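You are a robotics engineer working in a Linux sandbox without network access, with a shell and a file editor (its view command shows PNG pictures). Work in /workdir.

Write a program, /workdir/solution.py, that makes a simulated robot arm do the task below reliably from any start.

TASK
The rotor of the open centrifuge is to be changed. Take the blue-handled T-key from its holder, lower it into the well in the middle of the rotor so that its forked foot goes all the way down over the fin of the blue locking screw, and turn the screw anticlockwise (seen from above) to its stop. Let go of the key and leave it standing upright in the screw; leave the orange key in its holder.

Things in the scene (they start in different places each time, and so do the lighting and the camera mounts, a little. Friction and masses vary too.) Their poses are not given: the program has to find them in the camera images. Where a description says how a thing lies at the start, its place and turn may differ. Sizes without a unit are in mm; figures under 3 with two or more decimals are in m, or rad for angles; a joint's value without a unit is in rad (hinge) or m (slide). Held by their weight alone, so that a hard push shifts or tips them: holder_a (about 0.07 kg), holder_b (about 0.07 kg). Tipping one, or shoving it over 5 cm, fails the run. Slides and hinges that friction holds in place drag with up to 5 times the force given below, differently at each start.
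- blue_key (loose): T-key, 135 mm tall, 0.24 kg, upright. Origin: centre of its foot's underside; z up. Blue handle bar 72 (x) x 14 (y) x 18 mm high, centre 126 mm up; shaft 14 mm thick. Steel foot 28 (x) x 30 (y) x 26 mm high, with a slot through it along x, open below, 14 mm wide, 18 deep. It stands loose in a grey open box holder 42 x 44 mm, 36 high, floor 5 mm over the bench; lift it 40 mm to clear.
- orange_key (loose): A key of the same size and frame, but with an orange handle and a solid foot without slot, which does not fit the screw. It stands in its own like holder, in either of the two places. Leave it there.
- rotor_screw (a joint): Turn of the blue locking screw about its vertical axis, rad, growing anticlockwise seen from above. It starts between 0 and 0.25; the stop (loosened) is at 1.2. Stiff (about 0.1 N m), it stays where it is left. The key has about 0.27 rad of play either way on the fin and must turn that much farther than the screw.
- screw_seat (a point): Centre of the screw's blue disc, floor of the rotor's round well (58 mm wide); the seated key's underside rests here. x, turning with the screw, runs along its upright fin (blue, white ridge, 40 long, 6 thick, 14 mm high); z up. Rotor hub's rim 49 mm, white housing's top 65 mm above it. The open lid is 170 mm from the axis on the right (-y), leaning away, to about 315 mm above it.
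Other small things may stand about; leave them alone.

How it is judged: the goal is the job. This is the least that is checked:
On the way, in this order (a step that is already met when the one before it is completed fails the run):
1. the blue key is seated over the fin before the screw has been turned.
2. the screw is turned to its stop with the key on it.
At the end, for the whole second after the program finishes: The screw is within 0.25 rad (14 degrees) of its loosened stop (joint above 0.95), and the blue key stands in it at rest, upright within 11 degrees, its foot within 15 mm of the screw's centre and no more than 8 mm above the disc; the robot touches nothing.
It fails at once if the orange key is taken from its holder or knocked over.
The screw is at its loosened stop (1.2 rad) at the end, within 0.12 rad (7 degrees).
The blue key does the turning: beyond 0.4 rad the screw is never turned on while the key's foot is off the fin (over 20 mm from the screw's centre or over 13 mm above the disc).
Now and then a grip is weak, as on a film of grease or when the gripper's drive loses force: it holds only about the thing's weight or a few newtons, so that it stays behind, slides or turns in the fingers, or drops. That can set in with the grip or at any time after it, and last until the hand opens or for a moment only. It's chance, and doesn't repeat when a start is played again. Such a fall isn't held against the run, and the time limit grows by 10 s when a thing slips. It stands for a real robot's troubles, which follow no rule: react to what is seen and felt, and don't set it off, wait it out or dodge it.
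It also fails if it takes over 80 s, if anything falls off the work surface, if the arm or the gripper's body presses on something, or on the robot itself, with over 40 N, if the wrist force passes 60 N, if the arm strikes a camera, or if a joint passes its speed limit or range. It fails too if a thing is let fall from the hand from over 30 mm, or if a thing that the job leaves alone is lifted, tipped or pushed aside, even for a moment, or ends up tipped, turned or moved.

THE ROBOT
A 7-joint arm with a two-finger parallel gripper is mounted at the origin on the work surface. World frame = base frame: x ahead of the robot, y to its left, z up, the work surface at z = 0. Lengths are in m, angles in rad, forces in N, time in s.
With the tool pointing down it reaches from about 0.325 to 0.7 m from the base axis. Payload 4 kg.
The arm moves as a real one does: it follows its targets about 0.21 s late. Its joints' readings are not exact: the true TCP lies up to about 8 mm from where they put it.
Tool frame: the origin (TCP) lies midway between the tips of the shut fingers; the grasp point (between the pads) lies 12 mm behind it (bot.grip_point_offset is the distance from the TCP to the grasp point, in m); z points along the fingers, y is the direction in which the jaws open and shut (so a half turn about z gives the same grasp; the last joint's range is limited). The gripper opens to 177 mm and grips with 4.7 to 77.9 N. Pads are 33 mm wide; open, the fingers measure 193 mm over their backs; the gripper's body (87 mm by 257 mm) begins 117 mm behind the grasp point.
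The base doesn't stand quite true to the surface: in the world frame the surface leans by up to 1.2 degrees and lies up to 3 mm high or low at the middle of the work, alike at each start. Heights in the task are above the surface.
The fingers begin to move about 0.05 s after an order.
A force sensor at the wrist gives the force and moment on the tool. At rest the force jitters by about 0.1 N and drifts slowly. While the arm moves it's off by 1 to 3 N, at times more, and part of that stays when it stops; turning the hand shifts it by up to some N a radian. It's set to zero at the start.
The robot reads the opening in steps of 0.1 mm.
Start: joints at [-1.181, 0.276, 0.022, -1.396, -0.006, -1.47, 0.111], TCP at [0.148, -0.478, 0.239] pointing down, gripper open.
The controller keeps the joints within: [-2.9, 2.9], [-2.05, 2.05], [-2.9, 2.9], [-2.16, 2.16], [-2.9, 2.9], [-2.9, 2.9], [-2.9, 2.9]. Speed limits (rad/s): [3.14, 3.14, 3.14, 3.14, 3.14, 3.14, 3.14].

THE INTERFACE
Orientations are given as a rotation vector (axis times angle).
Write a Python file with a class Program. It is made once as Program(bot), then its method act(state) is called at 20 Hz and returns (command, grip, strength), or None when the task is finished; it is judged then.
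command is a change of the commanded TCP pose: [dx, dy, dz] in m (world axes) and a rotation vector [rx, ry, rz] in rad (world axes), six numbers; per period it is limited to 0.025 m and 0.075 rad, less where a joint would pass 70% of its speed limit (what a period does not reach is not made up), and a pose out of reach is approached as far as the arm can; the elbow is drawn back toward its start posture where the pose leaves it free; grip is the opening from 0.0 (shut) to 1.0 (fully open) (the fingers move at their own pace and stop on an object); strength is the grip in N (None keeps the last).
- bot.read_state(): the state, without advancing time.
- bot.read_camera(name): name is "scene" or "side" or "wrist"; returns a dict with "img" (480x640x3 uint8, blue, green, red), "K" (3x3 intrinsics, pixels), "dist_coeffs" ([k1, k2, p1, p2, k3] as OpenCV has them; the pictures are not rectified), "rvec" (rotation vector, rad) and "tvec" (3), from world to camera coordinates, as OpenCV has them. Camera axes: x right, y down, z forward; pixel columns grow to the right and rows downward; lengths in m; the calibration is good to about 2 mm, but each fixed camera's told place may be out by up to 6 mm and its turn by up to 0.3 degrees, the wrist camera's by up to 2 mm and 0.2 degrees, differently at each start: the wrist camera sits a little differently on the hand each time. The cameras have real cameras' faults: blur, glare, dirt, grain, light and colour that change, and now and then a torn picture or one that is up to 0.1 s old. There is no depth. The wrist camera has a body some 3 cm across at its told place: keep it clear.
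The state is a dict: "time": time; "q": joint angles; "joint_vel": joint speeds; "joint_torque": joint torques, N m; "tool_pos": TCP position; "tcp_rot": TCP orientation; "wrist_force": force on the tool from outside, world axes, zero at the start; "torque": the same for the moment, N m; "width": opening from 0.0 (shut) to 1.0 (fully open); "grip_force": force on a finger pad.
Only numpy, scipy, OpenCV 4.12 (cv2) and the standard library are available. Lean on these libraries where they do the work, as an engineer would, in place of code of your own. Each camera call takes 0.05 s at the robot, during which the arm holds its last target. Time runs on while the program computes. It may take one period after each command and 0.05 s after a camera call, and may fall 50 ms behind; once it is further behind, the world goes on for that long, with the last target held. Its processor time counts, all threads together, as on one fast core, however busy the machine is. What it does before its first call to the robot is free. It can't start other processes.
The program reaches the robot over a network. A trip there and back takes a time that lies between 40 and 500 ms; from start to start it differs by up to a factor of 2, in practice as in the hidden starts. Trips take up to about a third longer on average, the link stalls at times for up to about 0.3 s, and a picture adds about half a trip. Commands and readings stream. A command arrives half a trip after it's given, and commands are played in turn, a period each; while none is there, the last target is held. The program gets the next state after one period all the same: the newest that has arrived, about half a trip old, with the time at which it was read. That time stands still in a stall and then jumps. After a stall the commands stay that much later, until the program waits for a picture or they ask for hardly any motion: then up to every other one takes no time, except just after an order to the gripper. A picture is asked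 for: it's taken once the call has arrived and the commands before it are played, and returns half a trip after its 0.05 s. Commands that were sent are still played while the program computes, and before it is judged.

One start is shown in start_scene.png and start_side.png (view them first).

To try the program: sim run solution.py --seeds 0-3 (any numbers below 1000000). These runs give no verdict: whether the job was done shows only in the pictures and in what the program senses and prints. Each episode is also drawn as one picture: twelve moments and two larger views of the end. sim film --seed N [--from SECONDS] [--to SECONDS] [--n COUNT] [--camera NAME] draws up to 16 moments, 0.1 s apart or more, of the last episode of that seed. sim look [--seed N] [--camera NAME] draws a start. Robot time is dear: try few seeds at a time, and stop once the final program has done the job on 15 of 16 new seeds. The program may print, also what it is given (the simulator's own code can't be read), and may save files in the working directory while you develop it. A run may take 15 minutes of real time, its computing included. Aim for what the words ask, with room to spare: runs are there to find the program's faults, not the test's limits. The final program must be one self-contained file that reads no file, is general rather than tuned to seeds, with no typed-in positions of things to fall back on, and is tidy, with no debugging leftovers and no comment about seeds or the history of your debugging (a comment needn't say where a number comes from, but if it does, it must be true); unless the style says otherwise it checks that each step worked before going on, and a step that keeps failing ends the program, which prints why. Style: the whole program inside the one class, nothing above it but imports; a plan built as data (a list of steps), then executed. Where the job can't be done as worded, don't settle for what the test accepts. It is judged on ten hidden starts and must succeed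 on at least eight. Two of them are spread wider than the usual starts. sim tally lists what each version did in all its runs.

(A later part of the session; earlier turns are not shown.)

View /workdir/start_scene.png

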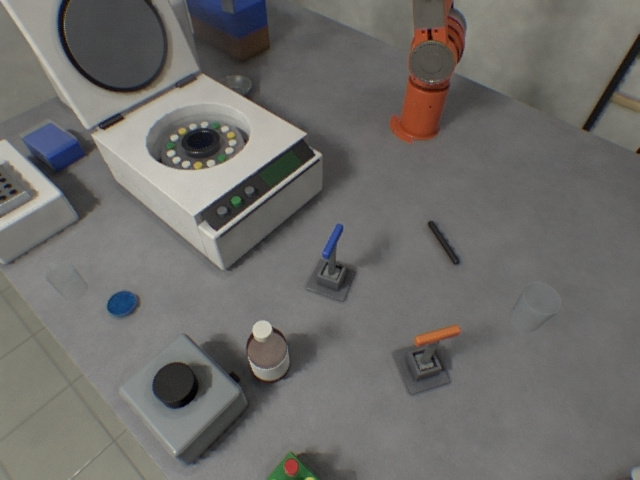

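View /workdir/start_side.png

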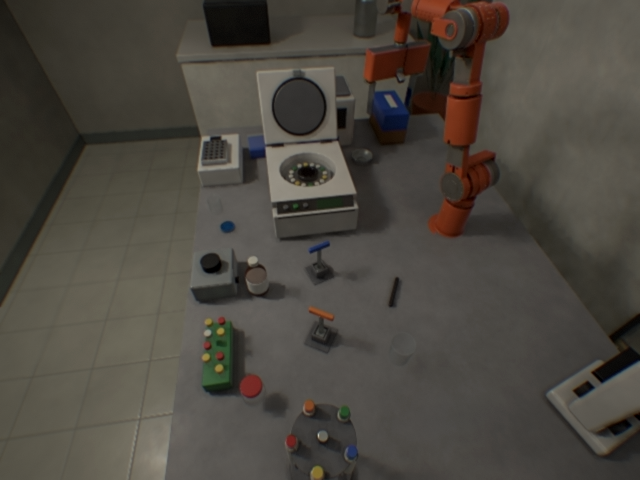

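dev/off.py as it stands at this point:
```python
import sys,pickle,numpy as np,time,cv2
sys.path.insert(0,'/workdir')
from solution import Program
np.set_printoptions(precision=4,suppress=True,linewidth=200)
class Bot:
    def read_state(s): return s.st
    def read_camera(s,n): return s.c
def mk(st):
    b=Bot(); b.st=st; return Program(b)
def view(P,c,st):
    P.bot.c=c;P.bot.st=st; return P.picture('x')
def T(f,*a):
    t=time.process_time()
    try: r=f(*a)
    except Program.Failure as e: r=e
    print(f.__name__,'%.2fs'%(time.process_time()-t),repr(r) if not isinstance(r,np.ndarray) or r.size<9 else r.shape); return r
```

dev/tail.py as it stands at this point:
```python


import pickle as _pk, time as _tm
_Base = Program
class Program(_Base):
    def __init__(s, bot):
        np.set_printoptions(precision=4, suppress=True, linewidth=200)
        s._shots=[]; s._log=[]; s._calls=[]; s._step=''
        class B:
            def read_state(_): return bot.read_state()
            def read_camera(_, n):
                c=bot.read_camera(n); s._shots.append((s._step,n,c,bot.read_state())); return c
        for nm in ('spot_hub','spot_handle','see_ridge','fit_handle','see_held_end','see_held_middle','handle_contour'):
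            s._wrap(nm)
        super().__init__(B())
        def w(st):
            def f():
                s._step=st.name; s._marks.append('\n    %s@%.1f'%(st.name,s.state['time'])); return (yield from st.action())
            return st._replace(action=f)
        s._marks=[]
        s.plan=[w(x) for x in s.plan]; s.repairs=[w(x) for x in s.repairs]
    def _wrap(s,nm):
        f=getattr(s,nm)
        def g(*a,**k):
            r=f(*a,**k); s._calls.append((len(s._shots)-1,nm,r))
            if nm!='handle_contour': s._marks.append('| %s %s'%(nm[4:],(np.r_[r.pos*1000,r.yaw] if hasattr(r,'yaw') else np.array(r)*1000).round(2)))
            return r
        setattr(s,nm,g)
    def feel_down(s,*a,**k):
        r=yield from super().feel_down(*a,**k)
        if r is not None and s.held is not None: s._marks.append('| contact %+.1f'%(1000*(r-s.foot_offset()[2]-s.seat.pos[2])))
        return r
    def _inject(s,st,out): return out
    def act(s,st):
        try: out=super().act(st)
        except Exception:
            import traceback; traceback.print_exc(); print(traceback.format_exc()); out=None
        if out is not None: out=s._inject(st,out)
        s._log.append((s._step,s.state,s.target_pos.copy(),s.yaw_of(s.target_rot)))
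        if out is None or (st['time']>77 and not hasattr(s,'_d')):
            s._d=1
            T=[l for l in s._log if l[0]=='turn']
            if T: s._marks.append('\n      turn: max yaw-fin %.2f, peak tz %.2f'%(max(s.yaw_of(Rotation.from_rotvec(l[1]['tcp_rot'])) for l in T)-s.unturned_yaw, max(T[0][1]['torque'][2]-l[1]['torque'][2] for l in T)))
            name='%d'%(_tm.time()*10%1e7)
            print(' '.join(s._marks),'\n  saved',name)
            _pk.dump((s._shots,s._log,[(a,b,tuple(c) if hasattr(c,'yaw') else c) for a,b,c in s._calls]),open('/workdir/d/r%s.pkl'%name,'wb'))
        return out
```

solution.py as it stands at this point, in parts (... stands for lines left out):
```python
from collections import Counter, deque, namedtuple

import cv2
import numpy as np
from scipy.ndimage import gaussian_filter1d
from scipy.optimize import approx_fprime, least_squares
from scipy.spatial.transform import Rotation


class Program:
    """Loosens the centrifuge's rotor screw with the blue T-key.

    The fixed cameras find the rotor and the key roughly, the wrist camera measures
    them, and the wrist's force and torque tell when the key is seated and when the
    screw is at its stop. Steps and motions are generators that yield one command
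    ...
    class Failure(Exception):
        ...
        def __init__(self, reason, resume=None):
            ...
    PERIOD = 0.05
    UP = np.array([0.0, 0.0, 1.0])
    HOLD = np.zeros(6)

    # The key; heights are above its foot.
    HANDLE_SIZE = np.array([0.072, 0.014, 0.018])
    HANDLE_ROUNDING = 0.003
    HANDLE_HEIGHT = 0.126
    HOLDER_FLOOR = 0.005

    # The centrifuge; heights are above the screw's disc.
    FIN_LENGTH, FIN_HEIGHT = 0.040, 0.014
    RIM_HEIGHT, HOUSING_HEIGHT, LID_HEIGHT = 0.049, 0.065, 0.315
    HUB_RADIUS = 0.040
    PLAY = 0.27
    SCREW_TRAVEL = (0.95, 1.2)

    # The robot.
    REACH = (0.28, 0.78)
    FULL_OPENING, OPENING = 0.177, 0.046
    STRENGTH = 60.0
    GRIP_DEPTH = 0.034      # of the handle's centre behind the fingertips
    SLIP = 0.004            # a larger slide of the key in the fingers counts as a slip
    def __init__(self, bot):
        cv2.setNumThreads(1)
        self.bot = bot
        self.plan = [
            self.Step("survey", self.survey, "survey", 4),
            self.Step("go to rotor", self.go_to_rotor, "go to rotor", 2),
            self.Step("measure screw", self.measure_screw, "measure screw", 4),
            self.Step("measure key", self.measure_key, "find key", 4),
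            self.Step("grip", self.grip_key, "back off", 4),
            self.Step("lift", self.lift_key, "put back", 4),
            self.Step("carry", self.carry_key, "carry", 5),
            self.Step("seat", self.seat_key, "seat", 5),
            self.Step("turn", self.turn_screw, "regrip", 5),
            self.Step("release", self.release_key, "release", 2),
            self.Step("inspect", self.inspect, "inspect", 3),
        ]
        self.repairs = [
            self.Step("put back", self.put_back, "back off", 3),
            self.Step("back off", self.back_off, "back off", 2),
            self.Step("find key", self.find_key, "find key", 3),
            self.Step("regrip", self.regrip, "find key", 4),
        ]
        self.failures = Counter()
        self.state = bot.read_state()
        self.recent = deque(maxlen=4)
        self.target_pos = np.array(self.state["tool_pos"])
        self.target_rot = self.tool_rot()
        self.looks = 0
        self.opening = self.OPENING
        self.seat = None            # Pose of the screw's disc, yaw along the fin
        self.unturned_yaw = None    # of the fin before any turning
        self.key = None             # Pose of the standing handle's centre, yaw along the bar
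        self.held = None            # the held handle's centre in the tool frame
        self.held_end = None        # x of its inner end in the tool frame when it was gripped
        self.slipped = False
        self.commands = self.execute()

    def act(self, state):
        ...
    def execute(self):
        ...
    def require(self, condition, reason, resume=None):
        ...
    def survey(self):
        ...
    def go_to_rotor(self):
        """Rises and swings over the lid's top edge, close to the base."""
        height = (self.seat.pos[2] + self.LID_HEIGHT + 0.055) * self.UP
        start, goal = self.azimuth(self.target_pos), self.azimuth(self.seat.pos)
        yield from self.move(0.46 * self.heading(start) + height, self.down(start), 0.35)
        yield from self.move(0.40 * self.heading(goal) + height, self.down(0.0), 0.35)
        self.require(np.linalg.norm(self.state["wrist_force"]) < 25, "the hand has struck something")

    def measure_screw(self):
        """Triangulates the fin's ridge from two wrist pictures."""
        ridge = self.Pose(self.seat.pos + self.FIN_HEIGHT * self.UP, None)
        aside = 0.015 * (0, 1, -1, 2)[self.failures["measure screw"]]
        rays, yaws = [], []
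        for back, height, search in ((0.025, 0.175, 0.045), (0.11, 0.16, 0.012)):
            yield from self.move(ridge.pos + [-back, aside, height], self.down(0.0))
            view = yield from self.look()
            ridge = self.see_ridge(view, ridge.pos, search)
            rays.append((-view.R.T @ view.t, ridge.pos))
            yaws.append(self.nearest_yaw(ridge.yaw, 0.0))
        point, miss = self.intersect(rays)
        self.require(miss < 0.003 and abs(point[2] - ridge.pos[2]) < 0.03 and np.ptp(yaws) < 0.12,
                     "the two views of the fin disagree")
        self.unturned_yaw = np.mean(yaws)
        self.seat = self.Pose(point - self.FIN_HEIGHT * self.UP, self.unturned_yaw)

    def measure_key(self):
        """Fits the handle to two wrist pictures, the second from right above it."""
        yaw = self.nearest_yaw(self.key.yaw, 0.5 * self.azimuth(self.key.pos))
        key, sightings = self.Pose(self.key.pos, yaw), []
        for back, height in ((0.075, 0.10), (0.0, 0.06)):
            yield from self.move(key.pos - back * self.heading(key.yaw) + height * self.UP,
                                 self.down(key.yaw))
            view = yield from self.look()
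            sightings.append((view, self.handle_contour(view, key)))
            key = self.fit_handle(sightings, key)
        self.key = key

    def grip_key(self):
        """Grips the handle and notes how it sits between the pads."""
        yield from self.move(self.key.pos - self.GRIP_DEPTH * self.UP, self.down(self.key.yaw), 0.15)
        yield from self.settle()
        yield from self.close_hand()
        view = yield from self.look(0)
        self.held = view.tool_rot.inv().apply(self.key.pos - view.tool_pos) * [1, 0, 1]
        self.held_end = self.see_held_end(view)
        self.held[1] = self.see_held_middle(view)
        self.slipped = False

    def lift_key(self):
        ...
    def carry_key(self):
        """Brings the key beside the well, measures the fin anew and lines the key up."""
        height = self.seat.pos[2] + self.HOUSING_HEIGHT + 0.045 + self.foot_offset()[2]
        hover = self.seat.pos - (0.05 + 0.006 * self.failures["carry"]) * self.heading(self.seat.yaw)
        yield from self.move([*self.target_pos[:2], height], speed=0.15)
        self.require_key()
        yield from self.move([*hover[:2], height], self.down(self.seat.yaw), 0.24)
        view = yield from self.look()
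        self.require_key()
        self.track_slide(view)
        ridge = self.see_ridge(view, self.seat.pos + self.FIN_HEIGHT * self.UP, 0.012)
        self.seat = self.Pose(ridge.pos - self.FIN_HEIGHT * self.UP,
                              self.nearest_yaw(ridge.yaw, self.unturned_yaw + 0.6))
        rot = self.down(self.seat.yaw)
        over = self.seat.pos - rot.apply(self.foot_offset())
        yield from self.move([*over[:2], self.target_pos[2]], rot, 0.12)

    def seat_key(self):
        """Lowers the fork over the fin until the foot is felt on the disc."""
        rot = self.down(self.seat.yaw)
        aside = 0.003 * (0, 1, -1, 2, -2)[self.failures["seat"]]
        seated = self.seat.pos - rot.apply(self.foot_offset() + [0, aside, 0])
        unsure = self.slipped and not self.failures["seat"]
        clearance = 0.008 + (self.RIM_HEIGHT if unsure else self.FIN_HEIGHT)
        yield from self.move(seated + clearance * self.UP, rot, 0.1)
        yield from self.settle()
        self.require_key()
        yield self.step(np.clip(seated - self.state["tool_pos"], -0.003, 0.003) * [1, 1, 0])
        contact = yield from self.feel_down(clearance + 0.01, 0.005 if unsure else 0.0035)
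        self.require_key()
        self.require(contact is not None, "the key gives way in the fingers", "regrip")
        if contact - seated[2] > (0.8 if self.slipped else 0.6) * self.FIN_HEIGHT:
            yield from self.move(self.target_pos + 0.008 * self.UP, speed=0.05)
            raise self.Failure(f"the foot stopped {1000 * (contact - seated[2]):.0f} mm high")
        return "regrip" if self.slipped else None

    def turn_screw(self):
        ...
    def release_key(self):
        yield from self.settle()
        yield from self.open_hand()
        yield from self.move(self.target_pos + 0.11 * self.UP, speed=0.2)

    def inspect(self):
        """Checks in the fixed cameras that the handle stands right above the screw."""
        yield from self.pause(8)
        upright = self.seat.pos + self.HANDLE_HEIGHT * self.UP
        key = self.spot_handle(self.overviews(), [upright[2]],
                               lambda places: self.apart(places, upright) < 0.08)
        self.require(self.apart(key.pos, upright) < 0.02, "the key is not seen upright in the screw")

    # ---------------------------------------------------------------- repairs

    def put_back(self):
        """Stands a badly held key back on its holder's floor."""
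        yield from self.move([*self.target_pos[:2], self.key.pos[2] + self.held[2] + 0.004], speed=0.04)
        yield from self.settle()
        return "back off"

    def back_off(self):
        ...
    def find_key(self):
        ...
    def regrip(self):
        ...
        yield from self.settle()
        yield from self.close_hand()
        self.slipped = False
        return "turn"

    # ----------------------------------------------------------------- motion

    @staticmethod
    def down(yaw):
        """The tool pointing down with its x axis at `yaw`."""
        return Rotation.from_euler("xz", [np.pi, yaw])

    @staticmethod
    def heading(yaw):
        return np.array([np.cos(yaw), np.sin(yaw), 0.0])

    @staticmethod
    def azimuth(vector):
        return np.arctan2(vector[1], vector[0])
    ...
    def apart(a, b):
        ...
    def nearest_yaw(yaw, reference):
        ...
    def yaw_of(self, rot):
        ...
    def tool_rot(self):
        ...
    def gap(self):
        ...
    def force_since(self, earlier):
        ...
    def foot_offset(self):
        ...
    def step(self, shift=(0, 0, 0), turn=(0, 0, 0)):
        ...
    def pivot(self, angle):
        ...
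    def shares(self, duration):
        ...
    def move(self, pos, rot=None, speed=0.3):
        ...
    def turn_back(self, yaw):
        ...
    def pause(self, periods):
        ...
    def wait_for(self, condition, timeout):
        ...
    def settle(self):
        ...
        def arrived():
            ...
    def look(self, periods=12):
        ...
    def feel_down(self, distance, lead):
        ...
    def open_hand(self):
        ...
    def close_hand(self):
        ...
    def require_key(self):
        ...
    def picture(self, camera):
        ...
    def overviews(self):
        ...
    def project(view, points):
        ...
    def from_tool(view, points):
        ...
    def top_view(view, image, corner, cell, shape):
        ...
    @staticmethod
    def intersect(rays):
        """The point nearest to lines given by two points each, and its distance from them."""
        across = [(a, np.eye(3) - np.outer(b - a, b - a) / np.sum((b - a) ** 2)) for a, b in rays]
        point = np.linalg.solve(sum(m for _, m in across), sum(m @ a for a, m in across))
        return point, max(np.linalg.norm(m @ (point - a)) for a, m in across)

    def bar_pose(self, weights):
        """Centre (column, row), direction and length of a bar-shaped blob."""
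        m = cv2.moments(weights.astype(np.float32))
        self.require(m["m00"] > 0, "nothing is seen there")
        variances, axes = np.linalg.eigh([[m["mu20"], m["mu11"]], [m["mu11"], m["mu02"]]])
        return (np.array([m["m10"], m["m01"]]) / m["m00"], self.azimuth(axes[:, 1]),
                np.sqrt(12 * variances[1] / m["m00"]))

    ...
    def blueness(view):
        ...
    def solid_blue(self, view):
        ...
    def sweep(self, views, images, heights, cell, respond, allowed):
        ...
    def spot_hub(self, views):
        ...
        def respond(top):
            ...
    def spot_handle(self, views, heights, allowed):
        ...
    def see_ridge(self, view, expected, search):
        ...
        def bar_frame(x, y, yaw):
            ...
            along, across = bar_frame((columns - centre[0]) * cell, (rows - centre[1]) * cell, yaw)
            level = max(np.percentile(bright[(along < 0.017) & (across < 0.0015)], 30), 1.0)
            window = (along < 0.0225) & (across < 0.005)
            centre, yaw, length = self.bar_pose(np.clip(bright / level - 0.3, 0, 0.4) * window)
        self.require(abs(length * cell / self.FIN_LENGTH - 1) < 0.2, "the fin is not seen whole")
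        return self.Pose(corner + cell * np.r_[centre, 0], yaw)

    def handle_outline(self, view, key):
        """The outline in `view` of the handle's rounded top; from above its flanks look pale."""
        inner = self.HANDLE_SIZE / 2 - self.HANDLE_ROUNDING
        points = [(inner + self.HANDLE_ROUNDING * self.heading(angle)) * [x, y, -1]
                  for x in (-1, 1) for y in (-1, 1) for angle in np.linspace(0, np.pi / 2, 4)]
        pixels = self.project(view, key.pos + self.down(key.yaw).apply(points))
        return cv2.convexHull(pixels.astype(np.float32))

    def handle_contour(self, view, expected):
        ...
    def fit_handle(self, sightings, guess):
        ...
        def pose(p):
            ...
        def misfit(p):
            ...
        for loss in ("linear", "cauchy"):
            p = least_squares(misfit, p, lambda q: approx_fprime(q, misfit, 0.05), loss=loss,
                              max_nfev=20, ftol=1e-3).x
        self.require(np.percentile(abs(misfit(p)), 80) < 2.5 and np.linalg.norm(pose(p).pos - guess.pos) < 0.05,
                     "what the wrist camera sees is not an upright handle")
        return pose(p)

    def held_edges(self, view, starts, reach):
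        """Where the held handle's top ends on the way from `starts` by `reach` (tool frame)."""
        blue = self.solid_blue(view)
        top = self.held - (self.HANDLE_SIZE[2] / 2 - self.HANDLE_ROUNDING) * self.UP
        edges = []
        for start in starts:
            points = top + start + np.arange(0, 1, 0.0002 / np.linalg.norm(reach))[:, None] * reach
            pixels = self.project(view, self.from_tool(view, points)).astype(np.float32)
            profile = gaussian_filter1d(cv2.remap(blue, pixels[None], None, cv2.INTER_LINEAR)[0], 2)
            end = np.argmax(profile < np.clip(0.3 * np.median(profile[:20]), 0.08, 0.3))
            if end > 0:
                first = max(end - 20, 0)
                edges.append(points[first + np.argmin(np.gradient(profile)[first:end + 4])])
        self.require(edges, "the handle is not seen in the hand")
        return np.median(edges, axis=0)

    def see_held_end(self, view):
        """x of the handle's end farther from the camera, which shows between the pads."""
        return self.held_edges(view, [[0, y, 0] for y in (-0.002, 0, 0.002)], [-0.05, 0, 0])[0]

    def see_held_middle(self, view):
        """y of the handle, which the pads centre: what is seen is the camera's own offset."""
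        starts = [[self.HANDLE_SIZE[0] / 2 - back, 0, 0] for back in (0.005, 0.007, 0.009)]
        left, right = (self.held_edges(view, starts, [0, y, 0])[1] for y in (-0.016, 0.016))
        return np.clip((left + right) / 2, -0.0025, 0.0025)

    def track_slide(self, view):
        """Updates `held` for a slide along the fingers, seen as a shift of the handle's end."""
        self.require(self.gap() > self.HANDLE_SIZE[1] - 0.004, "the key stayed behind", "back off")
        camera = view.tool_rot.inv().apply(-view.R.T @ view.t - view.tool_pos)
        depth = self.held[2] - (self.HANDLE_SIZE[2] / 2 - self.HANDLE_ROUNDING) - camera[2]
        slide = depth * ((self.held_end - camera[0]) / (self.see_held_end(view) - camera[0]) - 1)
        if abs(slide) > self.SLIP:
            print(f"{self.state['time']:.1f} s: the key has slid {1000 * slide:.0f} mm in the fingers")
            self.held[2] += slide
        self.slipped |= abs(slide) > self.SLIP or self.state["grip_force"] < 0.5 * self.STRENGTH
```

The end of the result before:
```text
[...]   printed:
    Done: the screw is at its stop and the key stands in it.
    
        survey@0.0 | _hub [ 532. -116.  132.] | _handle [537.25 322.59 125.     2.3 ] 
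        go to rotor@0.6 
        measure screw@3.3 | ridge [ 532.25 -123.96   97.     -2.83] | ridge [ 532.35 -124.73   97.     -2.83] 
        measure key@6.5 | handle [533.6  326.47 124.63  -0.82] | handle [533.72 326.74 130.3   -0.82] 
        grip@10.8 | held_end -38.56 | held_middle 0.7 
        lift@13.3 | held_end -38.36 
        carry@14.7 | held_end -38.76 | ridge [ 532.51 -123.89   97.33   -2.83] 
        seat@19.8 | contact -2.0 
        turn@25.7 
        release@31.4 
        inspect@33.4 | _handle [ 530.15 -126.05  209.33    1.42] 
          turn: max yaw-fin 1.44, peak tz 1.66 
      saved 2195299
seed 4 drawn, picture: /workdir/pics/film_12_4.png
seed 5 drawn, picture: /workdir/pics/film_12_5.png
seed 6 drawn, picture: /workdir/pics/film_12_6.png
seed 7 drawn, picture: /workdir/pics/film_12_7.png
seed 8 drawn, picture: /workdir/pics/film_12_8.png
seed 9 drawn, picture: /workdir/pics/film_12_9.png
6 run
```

```bash
cd /workdir; cat > dev/t5.py <<'E'
from off import *
import glob
for f in sorted(glob.glob('d/r*.pkl')):
    S,L,C=pickle.load(open(f,'rb')); P=mk(S[0][3])
    Z=[l[1]['tool_pos'][2] for l in L if l[0]=='seat']
    g=[s for s in S if s[0]=='grip']
    if not Z or not g: continue
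    k=[r for i,nm,r in C if nm=='fit_handle'][-1]
    ridge=min(Z)-(.126-(k[0][2]-g[-1][3]['tool_pos'][2]))+.014
    out=[];hub=[]
    bp=P.bar_pose
    def w(x):
        r=bp(x); w.l=r[2]; return r
    P.bar_pose=w
    for i,nm,r in C:
        if nm!='see_ridge': continue
        v=view(P,*S[i][2:]); o=-v.R.T@v.t; p=o+(r[0]-o)*(ridge-o[2])/(r[0][2]-o[2])
        q=P.see_ridge(v,p,.012); out.append(w.l*.5)
        z=ridge+.035; top=P.top_view(v,v.img.mean(2),np.r_[q.pos[:2]-.06,z],.0005,(241,241))
        pol=cv2.warpPolar(np.log(top+10),(120,90),(120,120),120,cv2.INTER_LINEAR)
        gr=np.gradient(cv2.GaussianBlur(pol,(0,0),1),axis=1)[:,70:100]; rr=(70+gr.argmax(1))*.5
        hub.append(np.median(rr[:45]+rr[45:]))
    print(f,'ridge %.1f tri %.1f'%(ridge*1000,r[0][2]*1000),np.round(out,1),np.round(hub,1))
E
python3 dev/t5.py
```

View /workdir/pics/film_12_8.png

```text
d/r2189759.pkl ridge 94.4 tri 210.0 [36.1 37.7 37. ] [84.  82.5 82. ]
d/r2189817.pkl ridge 95.6 tri 205.6 [36.2 35.6 36.6] [81.  82.  81.5]
d/r2189904.pkl ridge 97.5 tri 199.6 [37.4 37.  37.3] [81.5 82.  81.5]
d/r2194563.pkl ridge 94.3 tri 203.1 [35.6 36.2 35.5] [81.5 82.  81.5]
d/r2194580.pkl ridge 94.8 tri 207.6 [37.  38.6 37.1] [82.  82.5 82. ]
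d/r2194582.pkl ridge 92.3 tri 205.2 [38.5 39.  37.8] [82.  82.  81.5]
d/r2194621.pkl ridge 92.2 tri 211.1 [38.1 38.7 37.7] [83.5 82.  82.5]
d/r2195299.pkl ridge 95.3 tri 209.3 [36.3 36.2 36.5] [82.5 82.5 82. ]
d/r2195302.pkl ridge 95.7 tri 209.7 [37.9 37.4 37.1] [81.5 81.5 81.5]
```

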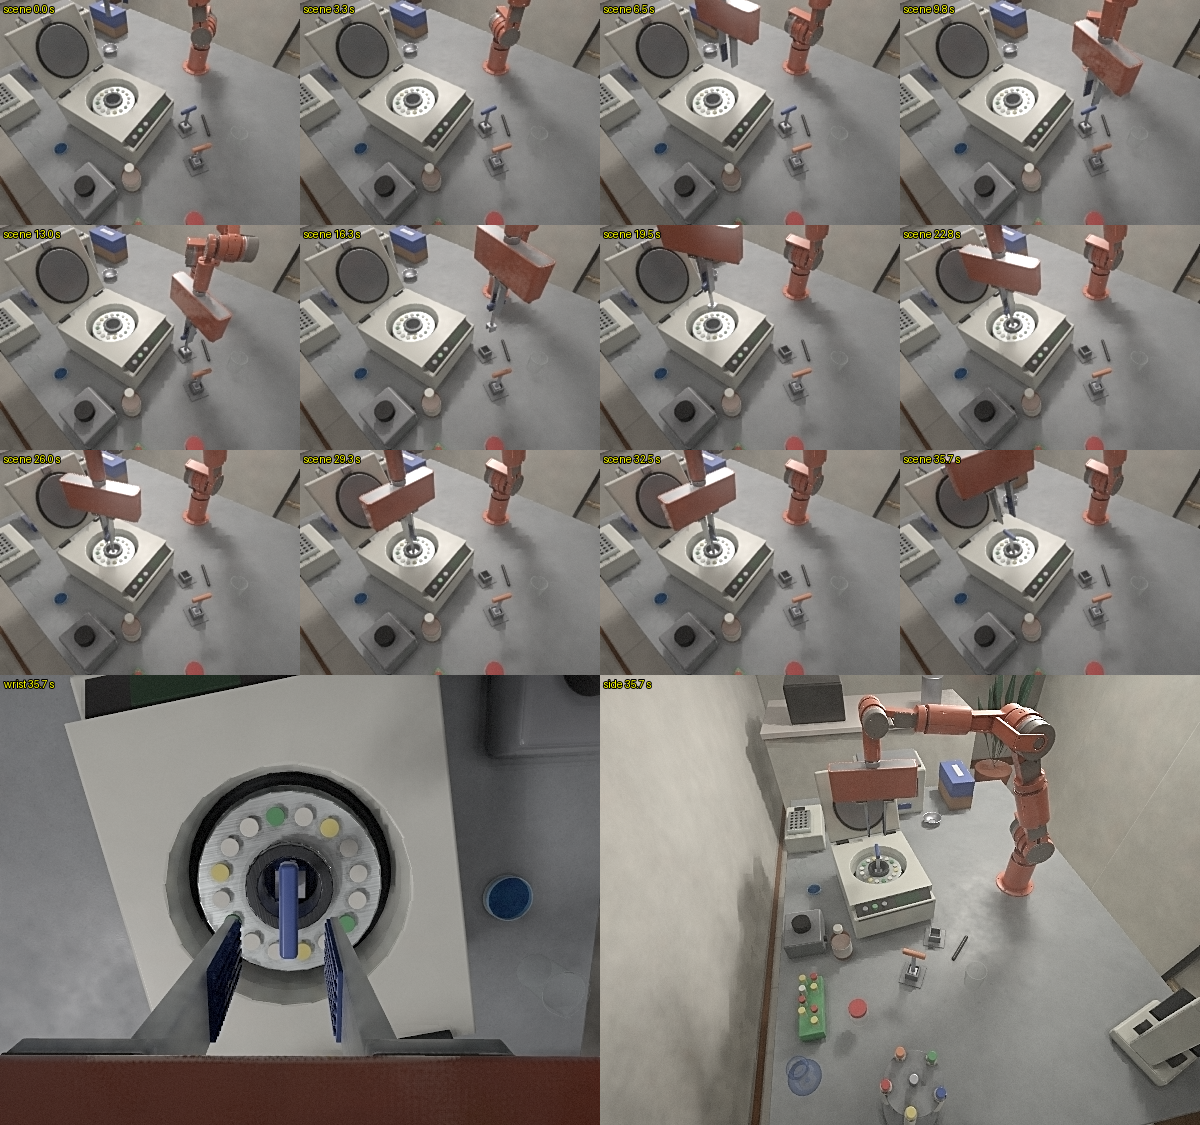

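```bash
cd /workdir; cat > dev/t6.py <<'E'
from off import *
import glob
def hubr(P,v,rim):
    cell,half=0.00025,200
    top=P.top_view(v,np.log(v.img.mean(2)+10),rim-[half*cell,half*cell,0],cell,(2*half+1,)*2)
    pol=cv2.warpPolar(top,(half,120),(half,half),half,cv2.INTER_LINEAR)
    gr=np.gradient(cv2.GaussianBlur(pol,(0,0),sigmaX=1.5,sigmaY=1),axis=1)
    lo,hi=148,182
    rr=(lo+gr[:,lo:hi].argmax(1))*cell
    d=np.sort(rr[:60]+rr[60:])
    return d[15:45].mean()*1000,(d[45]-d[15])*1000
rows=[]
for f in sorted(glob.glob('d/r*.pkl')):
    S,L,C=pickle.load(open(f,'rb')); P=mk(S[0][3])
    Z=[l[1]['tool_pos'][2] for l in L if l[0]=='seat']
    g=[s for s in S if s[0]=='grip']
    if not Z or not g: continue
    k=[r for i,nm,r in C if nm=='fit_handle'][-1]
    ridge=min(Z)-(.126-(k[0][2]-g[-1][3]['tool_pos'][2]))+.014
    hub=[];I=[]
    for i,nm,r in C:
        if nm!='see_ridge': continue
        v=view(P,*S[i][2:]); o=-v.R.T@v.t; p=o+(r[0]-o)*(ridge-o[2])/(r[0][2]-o[2])
        hub.append(hubr(P,v,p+[0,0,.035])); I.append(P.top_view(v,v.img,p+[-.055,-.055,.035],.0005,(220,220)))
    rows.append(np.vstack(I[:3]))
    print(f,'ridge %.1f'%(ridge*1000),np.round(hub,2).T.ravel())
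cv2.imwrite('m.png',np.hstack(rows[-9:]))
E
python3 dev/t6.py
```

View /workdir/m.png

```text
d/r2189759.pkl ridge 94.4 [82.23 82.43 81.94  3.75  1.    1.  ]
d/r2189817.pkl ridge 95.6 [81.47 81.75 81.27  2.    0.75  0.75]
d/r2189904.pkl ridge 97.5 [80.49 81.7  81.38  3.5   0.75  0.25]
d/r2194563.pkl ridge 94.3 [81.54 81.61 81.43  0.5   2.    0.5 ]
d/r2194580.pkl ridge 94.8 [82.32 82.18 81.98  0.5   0.75  0.5 ]
d/r2194582.pkl ridge 92.3 [82.19 81.98 81.6   0.5   0.75  0.5 ]
d/r2194621.pkl ridge 92.2 [82.92 81.89 82.34  1.75  0.75  1.  ]
d/r2195299.pkl ridge 95.3 [82.26 82.12 81.76  1.25  1.5   0.5 ]
d/r2195302.pkl ridge 95.7 [81.62 81.52 81.43  1.25  1.    0.25]
[ WARN:0@1.291] global loadsave.cpp:1063 imwrite_ Unsupported depth image for selected encoder is fallbacked to CV_8U.
```

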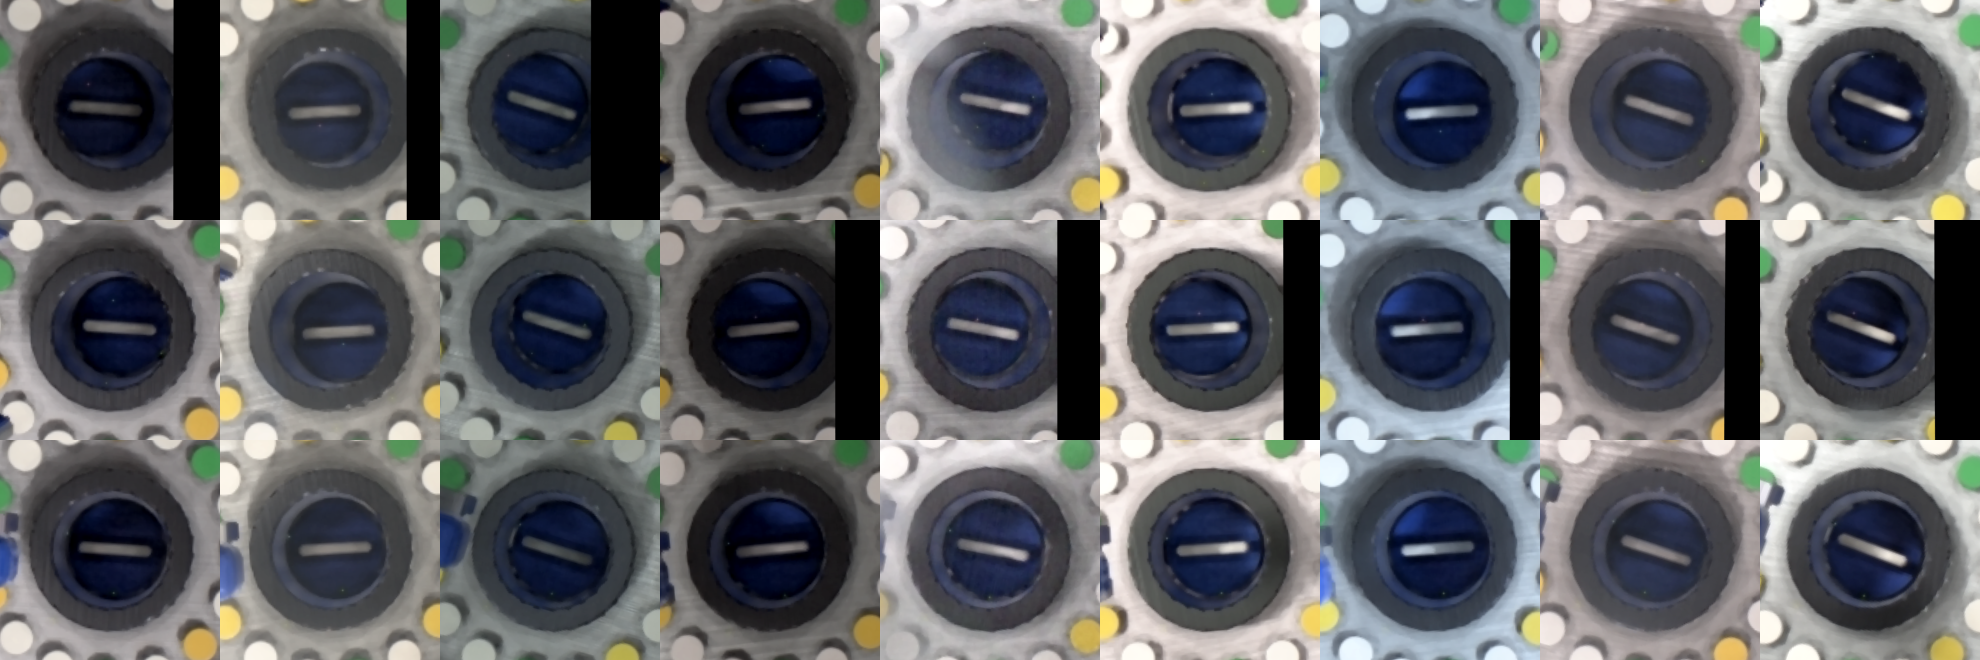

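```bash
cd /workdir; python3 - <<'E'
s=open('solution.py').read()
def rep(a,b,n=1):
    global s
    assert s.count(a)==n,(a,s.count(a)); s=s.replace(a,b)
def between(a,b,new):
    global s
    i=s.index(a); j=s.index(b,i); s=s[:i]+new+s[j:]
rep("HUB_RADIUS = 0.040","HUB_RADIUS = 0.0409")
rep('"go to rotor", 2)','"go to rotor", 1)')
between("    def measure_screw","    def measure_key",'''    def measure_screw(self):
        """Measures the screw with the wrist camera right above the well."""
        aside = 0.012 * (0, 1, -1, 2)[self.failures["measure screw"]]
        yield from self.move(self.seat.pos + [-0.06, aside, 0.18], self.down(0.0))
        seat = self.see_screw((yield from self.look()), 0.045)
        self.unturned_yaw = self.nearest_yaw(seat.yaw, 0.0)
        self.seat = self.Pose(seat.pos, self.unturned_yaw)

''')
between("        ridge = self.see_ridge(view, self.seat.pos + self.FIN_HEIGHT * self.UP, 0.012)","        rot = self.down(self.seat.yaw)",'''        before, seat = self.seat, self.see_screw(view, 0.015)
        self.seat = self.Pose(seat.pos, self.nearest_yaw(seat.yaw, self.unturned_yaw + 0.6))
        self.require(self.apart(seat.pos, before.pos) < 0.003 and abs(seat.pos[2] - before.pos[2]) < 0.005,
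                     "two views of the screw disagree")
        self.obstacle = self.RIM_HEIGHT if self.slipped else self.FIN_HEIGHT
''')
rep('''        self.slipped = False
        self.commands''','''        self.slipped = False
        self.obstacle = None        # height above the disc at which the foot may first touch
        self.commands''')
between("        aside = 0.003 * (0, 1, -1, 2, -2)",'''        return "regrip" if''','''        aside = 0.003 * (0, 1, -1, 2, -2)[(self.failures["seat"] + self.failures["turn"]) % 5]
        seated = self.seat.pos - rot.apply(self.foot_offset() + [0, aside, 0])
        yield from self.move(seated + (self.obstacle + 0.008) * self.UP, rot, 0.1)
        yield from self.settle()
        self.require_key()
        yield self.step(np.clip(seated - self.state["tool_pos"], -0.003, 0.003) * [1, 1, 0])
        contact = yield from self.feel_down(self.obstacle + 0.018, 0.0055 if self.slipped else 0.0035)
        self.require_key()
        self.require(contact is not None, "the key gives way in the fingers", "regrip")
        if contact - seated[2] > (0.8 if self.slipped else 0.6) * self.FIN_HEIGHT:
            self.obstacle = contact - seated[2]
            yield from self.move(self.target_pos + 0.005 * self.UP, speed=0.05)
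            raise self.Failure(f"the foot stopped {1000 * self.obstacle:.0f} mm high")
''')
rep("self.target_pos + 0.11 * self.UP, speed=0.2","self.target_pos + 0.075 * self.UP, speed=0.15")
between('''        """Checks in the fixed cameras that the handle''',"    # ---------------------------------------------------------------- repairs",'''        """Checks that the handle stands free, right above the screw."""
        view = yield from self.look()
        upright = view.tool_rot.inv().apply(self.seat.pos + self.HANDLE_HEIGHT * self.UP - view.tool_pos)
        end = self.see_end(view, upright) + self.HANDLE_SIZE[0] / 2
        middle = self.see_middle(view, upright + [end - upright[0], 0, 0], -1)
        self.require(self.apart(np.array([end, middle]), upright) < 0.012,
                     "the key is not seen upright in the screw")

''')
between("        yield from self.move([*self.target_pos[:2], self.key.pos[2] + self.held[2] + 0.004]",'''        return "back off"''','''        yield from self.feel_down(self.target_pos[2] - self.key.pos[2] + self.GRIP_DEPTH - 0.006, 0.0055)
''')
rep("self.held_end = self.see_held_end(view)\n        self.held[1] = self.see_held_middle(view)",
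"self.held_end = self.see_end(view, self.held)\n        # The pads centre the handle, so an offset seen across it is the camera's own.\n        self.held[1] = np.clip(self.see_middle(view, self.held, 1), -0.0025, 0.0025)")
rep("self.see_held_end(view)","self.see_end(view, self.held)")
between("    @staticmethod\n    def intersect","    def bar_pose","")
rep('''    def handle_outline(self''','''    def see_hub_radius(self, view, centre):
        """The radius that the dark hub shows in a top view level with `centre`."""
        cell, half, rays = 0.00025, 200, 120
        top = self.top_view(view, np.log(view.img.mean(axis=2) + 10),
                            centre - [half * cell, half * cell, 0], cell, (2 * half + 1,) * 2)
        polar = cv2.warpPolar(top, (half, rays), (half, half), half, cv2.INTER_LINEAR)
        rise = np.gradient(cv2.GaussianBlur(polar, (0, 0), 1.5), axis=1)
        first, last = (int(share * self.HUB_RADIUS / cell) for share in (0.9, 1.11))
        radii = cell * (first + rise[:, first:last].argmax(axis=1))
        return trim_mean(radii.reshape(2, -1).mean(axis=0), 0.25)

    def see_screw(self, view, search):
        """The pose of the screw's disc: the ridge gives its direction, the hub's size its distance."""
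        camera = -view.R.T @ view.t
        rim_over_ridge = (self.RIM_HEIGHT - self.FIN_HEIGHT) * self.UP
        pos, yaw = self.see_ridge(view, self.seat.pos + self.FIN_HEIGHT * self.UP, search)
        for _ in range(2):
            rim = pos + rim_over_ridge
            farther = (camera[2] - rim[2]) * (self.HUB_RADIUS / self.see_hub_radius(view, rim) - 1)
            pos = pos + (pos - camera) * farther / (camera[2] - pos[2])
        self.require(abs(farther) < 0.004, "the hub's edge is not seen")
        return self.Pose(pos - self.FIN_HEIGHT * self.UP, yaw)

    def handle_outline(self''')
between("    def held_edges","        edges = []",'''    def see_edge(self, view, starts, reach):
        """Where the handle's top ends on the way by `reach` from `starts` inside it (tool frame)."""
        blue = self.solid_blue(view)
''')
rep("points = top + start + np.arange","points = start - self.HANDLE_TOP * self.UP + np.arange")
rep("            points = start - self.HANDLE_TOP * self.UP + np.arange(0, 1, 0.0002 / np.linalg.norm(reach))[:, None] * reach\n",
"            points = start - self.HANDLE_TOP * self.UP + shares * reach\n")
rep("        edges = []\n","        shares = np.arange(0, 1, 0.0002 / np.linalg.norm(reach))[:, None]\n        edges = []\n")
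rep('"the handle is not seen in the hand"','"the handle is not seen between the fingers"')
between("    def see_held_end","    def track_slide",'''    def see_end(self, view, centre):
        """Tool x of the end, farther from the camera, of the handle expected at `centre`."""
        return self.see_edge(view, centre + np.outer([-0.002, 0, 0.002], [0, 1, 0]), [-0.05, 0, 0])[0]

    def see_middle(self, view, centre, end):
        """Tool y of the handle expected at `centre`, near its +x (1) or -x (-1) end."""
        starts = centre + np.outer(self.HANDLE_SIZE[0] / 2 - np.array([0.005, 0.007, 0.009]), [end, 0, 0])
        return np.mean([self.see_edge(view, starts, [0, y, 0])[1] for y in (-0.016, 0.016)])

''')
rep("(self.HANDLE_SIZE[2] / 2 - self.HANDLE_ROUNDING) - camera[2]","self.HANDLE_TOP - camera[2]")
rep("    HANDLE_HEIGHT = 0.126\n","    HANDLE_TOP = 0.006      # from its centre up to where the rounding begins\n    HANDLE_HEIGHT = 0.126\n")
rep("from scipy.spatial.transform import Rotation\n","from scipy.spatial.transform import Rotation\nfrom scipy.stats import trim_mean\n")
rep("# x of its inner end in the tool frame when it was gripped","# tool x of its far end when it was gripped")
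open('solution.py','w').write(s)
s=open('dev/tail.py').read()
s=s.replace("'see_ridge','fit_handle','see_held_end','see_held_middle'","'see_screw','fit_handle','see_end','see_middle'")
open('dev/tail.py','w').write(s)
E
cat > dev/inj.py <<'E'
    def _inject(s,st,out):
        c,g,f=out; t=st['time']
        n=s.__dict__.setdefault('_n',Counter()); n[s._step]+=1
        if MODE=='behind':
            if s._step=='lift' and not s.failures: g=0.0165/0.177
            if s._step=='turn' and n['turn']>30 and not s.failures['turn']: f=4.7
        if MODE=='slide':
            if s._step=='carry' and n['carry']>40 or s._step=='seat': f=4.7
            if s._step=='carry' and n['carry']==50: g=0.0143/0.177
        if MODE=='well':
            if s._step=='seat' and 16<n['seat']<22: g=0.02/0.177
        if MODE=='miss' and s._step=='seat' and n['seat']==1:
            s.seat=s.Pose(s.seat.pos+[0,0.0065,0],s.seat.yaw)
        if MODE=='miss' and s._step=='carry' and not hasattr(s,'_m') and s.obstacle:
            s._m=1; s.seat=s.Pose(s.seat.pos+[0,0.0065,0],s.seat.yaw)
        return c,g,f
E
sed -i "/MODE=='miss' and s._step=='seat'/,+1d" dev/inj.py
for p in behind:10 slide:11 well:12 miss:13; do m=${p%:*}; (cat solution.py dev/tail.py dev/inj.py; echo "MODE='$m'") > dev/run_$m.py; echo "=== $m"; sim run dev/run_$m.py --seeds ${p#*:}; done
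```

```text
=== behind
seed 10: ran (50.55 s, 0.32 s of it while the program computed)
  peaks (forces smoothed over 0.04 s; joint_speed as a share of its limit): {'wrist_N': 19.08, 'joint_speed': 0.42}
  printed:
    14.0 s: the key has slid 24 mm in the fingers
    14.0 s, lift: the key slips in the fingers
    40.4 s, turn: the key twists in the fingers or binds
    Done: the screw is at its stop and the key stands in it.
    
        survey@0.0 | _hub [ 552. -192.  132.] | _handle [461.06 142.36 125.     2.67] 
        go to rotor@0.7 
        measure screw@3.5 | screw [ 553.63 -192.72   78.75    3.1 ] 
        measure key@5.5 | handle [463.97 147.35 120.94  -0.48] | handle [463.58 147.58 127.53  -0.48] 
        grip@9.6 | end -38.11 | middle -1.1 
        lift@12.4 | end -24.91 
        put back@14.0 | contact -78.8 
        back off@15.0 
        measure key@16.1 | handle [465.44 148.06 123.77  -0.48] | handle [465.26 148.35 129.57  -0.48] 
        grip@19.1 | end -37.04 | middle -1.1 
        lift@21.8 | end -37.24 
        carry@23.4 | end -37.24 | screw [ 553.82 -192.54   78.75    3.1 ] 
        seat@28.2 | contact +1.6 
        turn@34.2 
        regrip@40.4 
        turn@43.5 
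        release@46.3 
        inspect@48.1 | end -42.89 | middle -0.99 
          turn: max yaw-fin 1.54, peak tz 1.80 
      saved 2197592
seed 10 drawn, picture: /workdir/pics/film_13_10.png
1 run
=== slide
seed 11: ran (15.42 s, 0.37 s of it while the program computed)
  peaks (forces smoothed over 0.04 s; joint_speed as a share of its limit): {'wrist_N': 1.62, 'joint_speed': 0.34}
  printed:
    8.9 s, measure key: the wrist camera does not see the handle
    10.7 s, find key: the key has fallen over, and this program cannot stand it up
    12.3 s, find key: the key has fallen over, and this program cannot stand it up
    13.9 s, find key: the key has fallen over, and this program cannot stand it up
    Giving up: step 'find key' keeps failing.
    
        survey@0.0 | _hub [ 584. -264.  138.] | _handle [ 134.24 -633.88  125.      1.48] 
        go to rotor@0.7 
        measure screw@3.5 | screw [ 579.39 -263.4    78.93    2.93] 
        measure key@5.6 
        find key@8.9 | _handle [ 735.04 -298.57  224.     -2.76] 
        find key@10.7 | _handle [ 735.39 -298.69  224.     -2.79] 
        find key@12.3 | _handle [ 735.1  -298.63  224.     -2.78] 
      saved 2197884
seed 11 drawn, picture: /workdir/pics/film_14_11.png
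1 run
=== well
seed 12: stopped at 6.63 s: the arm or the gripper's body pressed on something with over 40 N (gripper body/arm wrist3 on centrifuge_c18) (6.63 s)
  peaks (forces smoothed over 0.04 s; joint_speed as a share of its limit): {'wrist_N': 43.42, 'joint_speed': 0.68}
seed 12 drawn, picture: /workdir/pics/film_15_12.png
1 run
=== miss
seed 13: ran (19.33 s, 0.3 s of it while the program computed)
  peaks (forces smoothed over 0.04 s; joint_speed as a share of its limit): {'wrist_N': 1.97, 'joint_speed': 0.34}
  printed:
    8.3 s, measure key: the wrist camera does not see the handle
    11.5 s, measure key: the wrist camera does not see the handle
    14.8 s, measure key: the wrist camera does not see the handle
    17.9 s, measure key: the wrist camera does not see the handle
    Giving up: step 'measure key' keeps failing.
    
        survey@0.0 | _hub [ 544. -104.  144.] | _handle [ 699.01 -357.78  137.      1.55] 
        go to rotor@0.5 
        measure screw@3.3 | screw [ 543.28 -114.15   82.08    3.04] 
        measure key@5.2 
        find key@8.3 | _handle [ 699.03 -359.15  136.      1.57] 
        measure key@9.9 
        find key@11.5 | _handle [ 698.84 -348.55  144.      1.53] 
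        measure key@13.1 
        find key@14.8 | _handle [ 699.33 -348.73  144.      1.54] 
        measure key@16.4 
      saved 2198419
seed 13 drawn, picture: /workdir/pics/film_16_13.png
1 run
```

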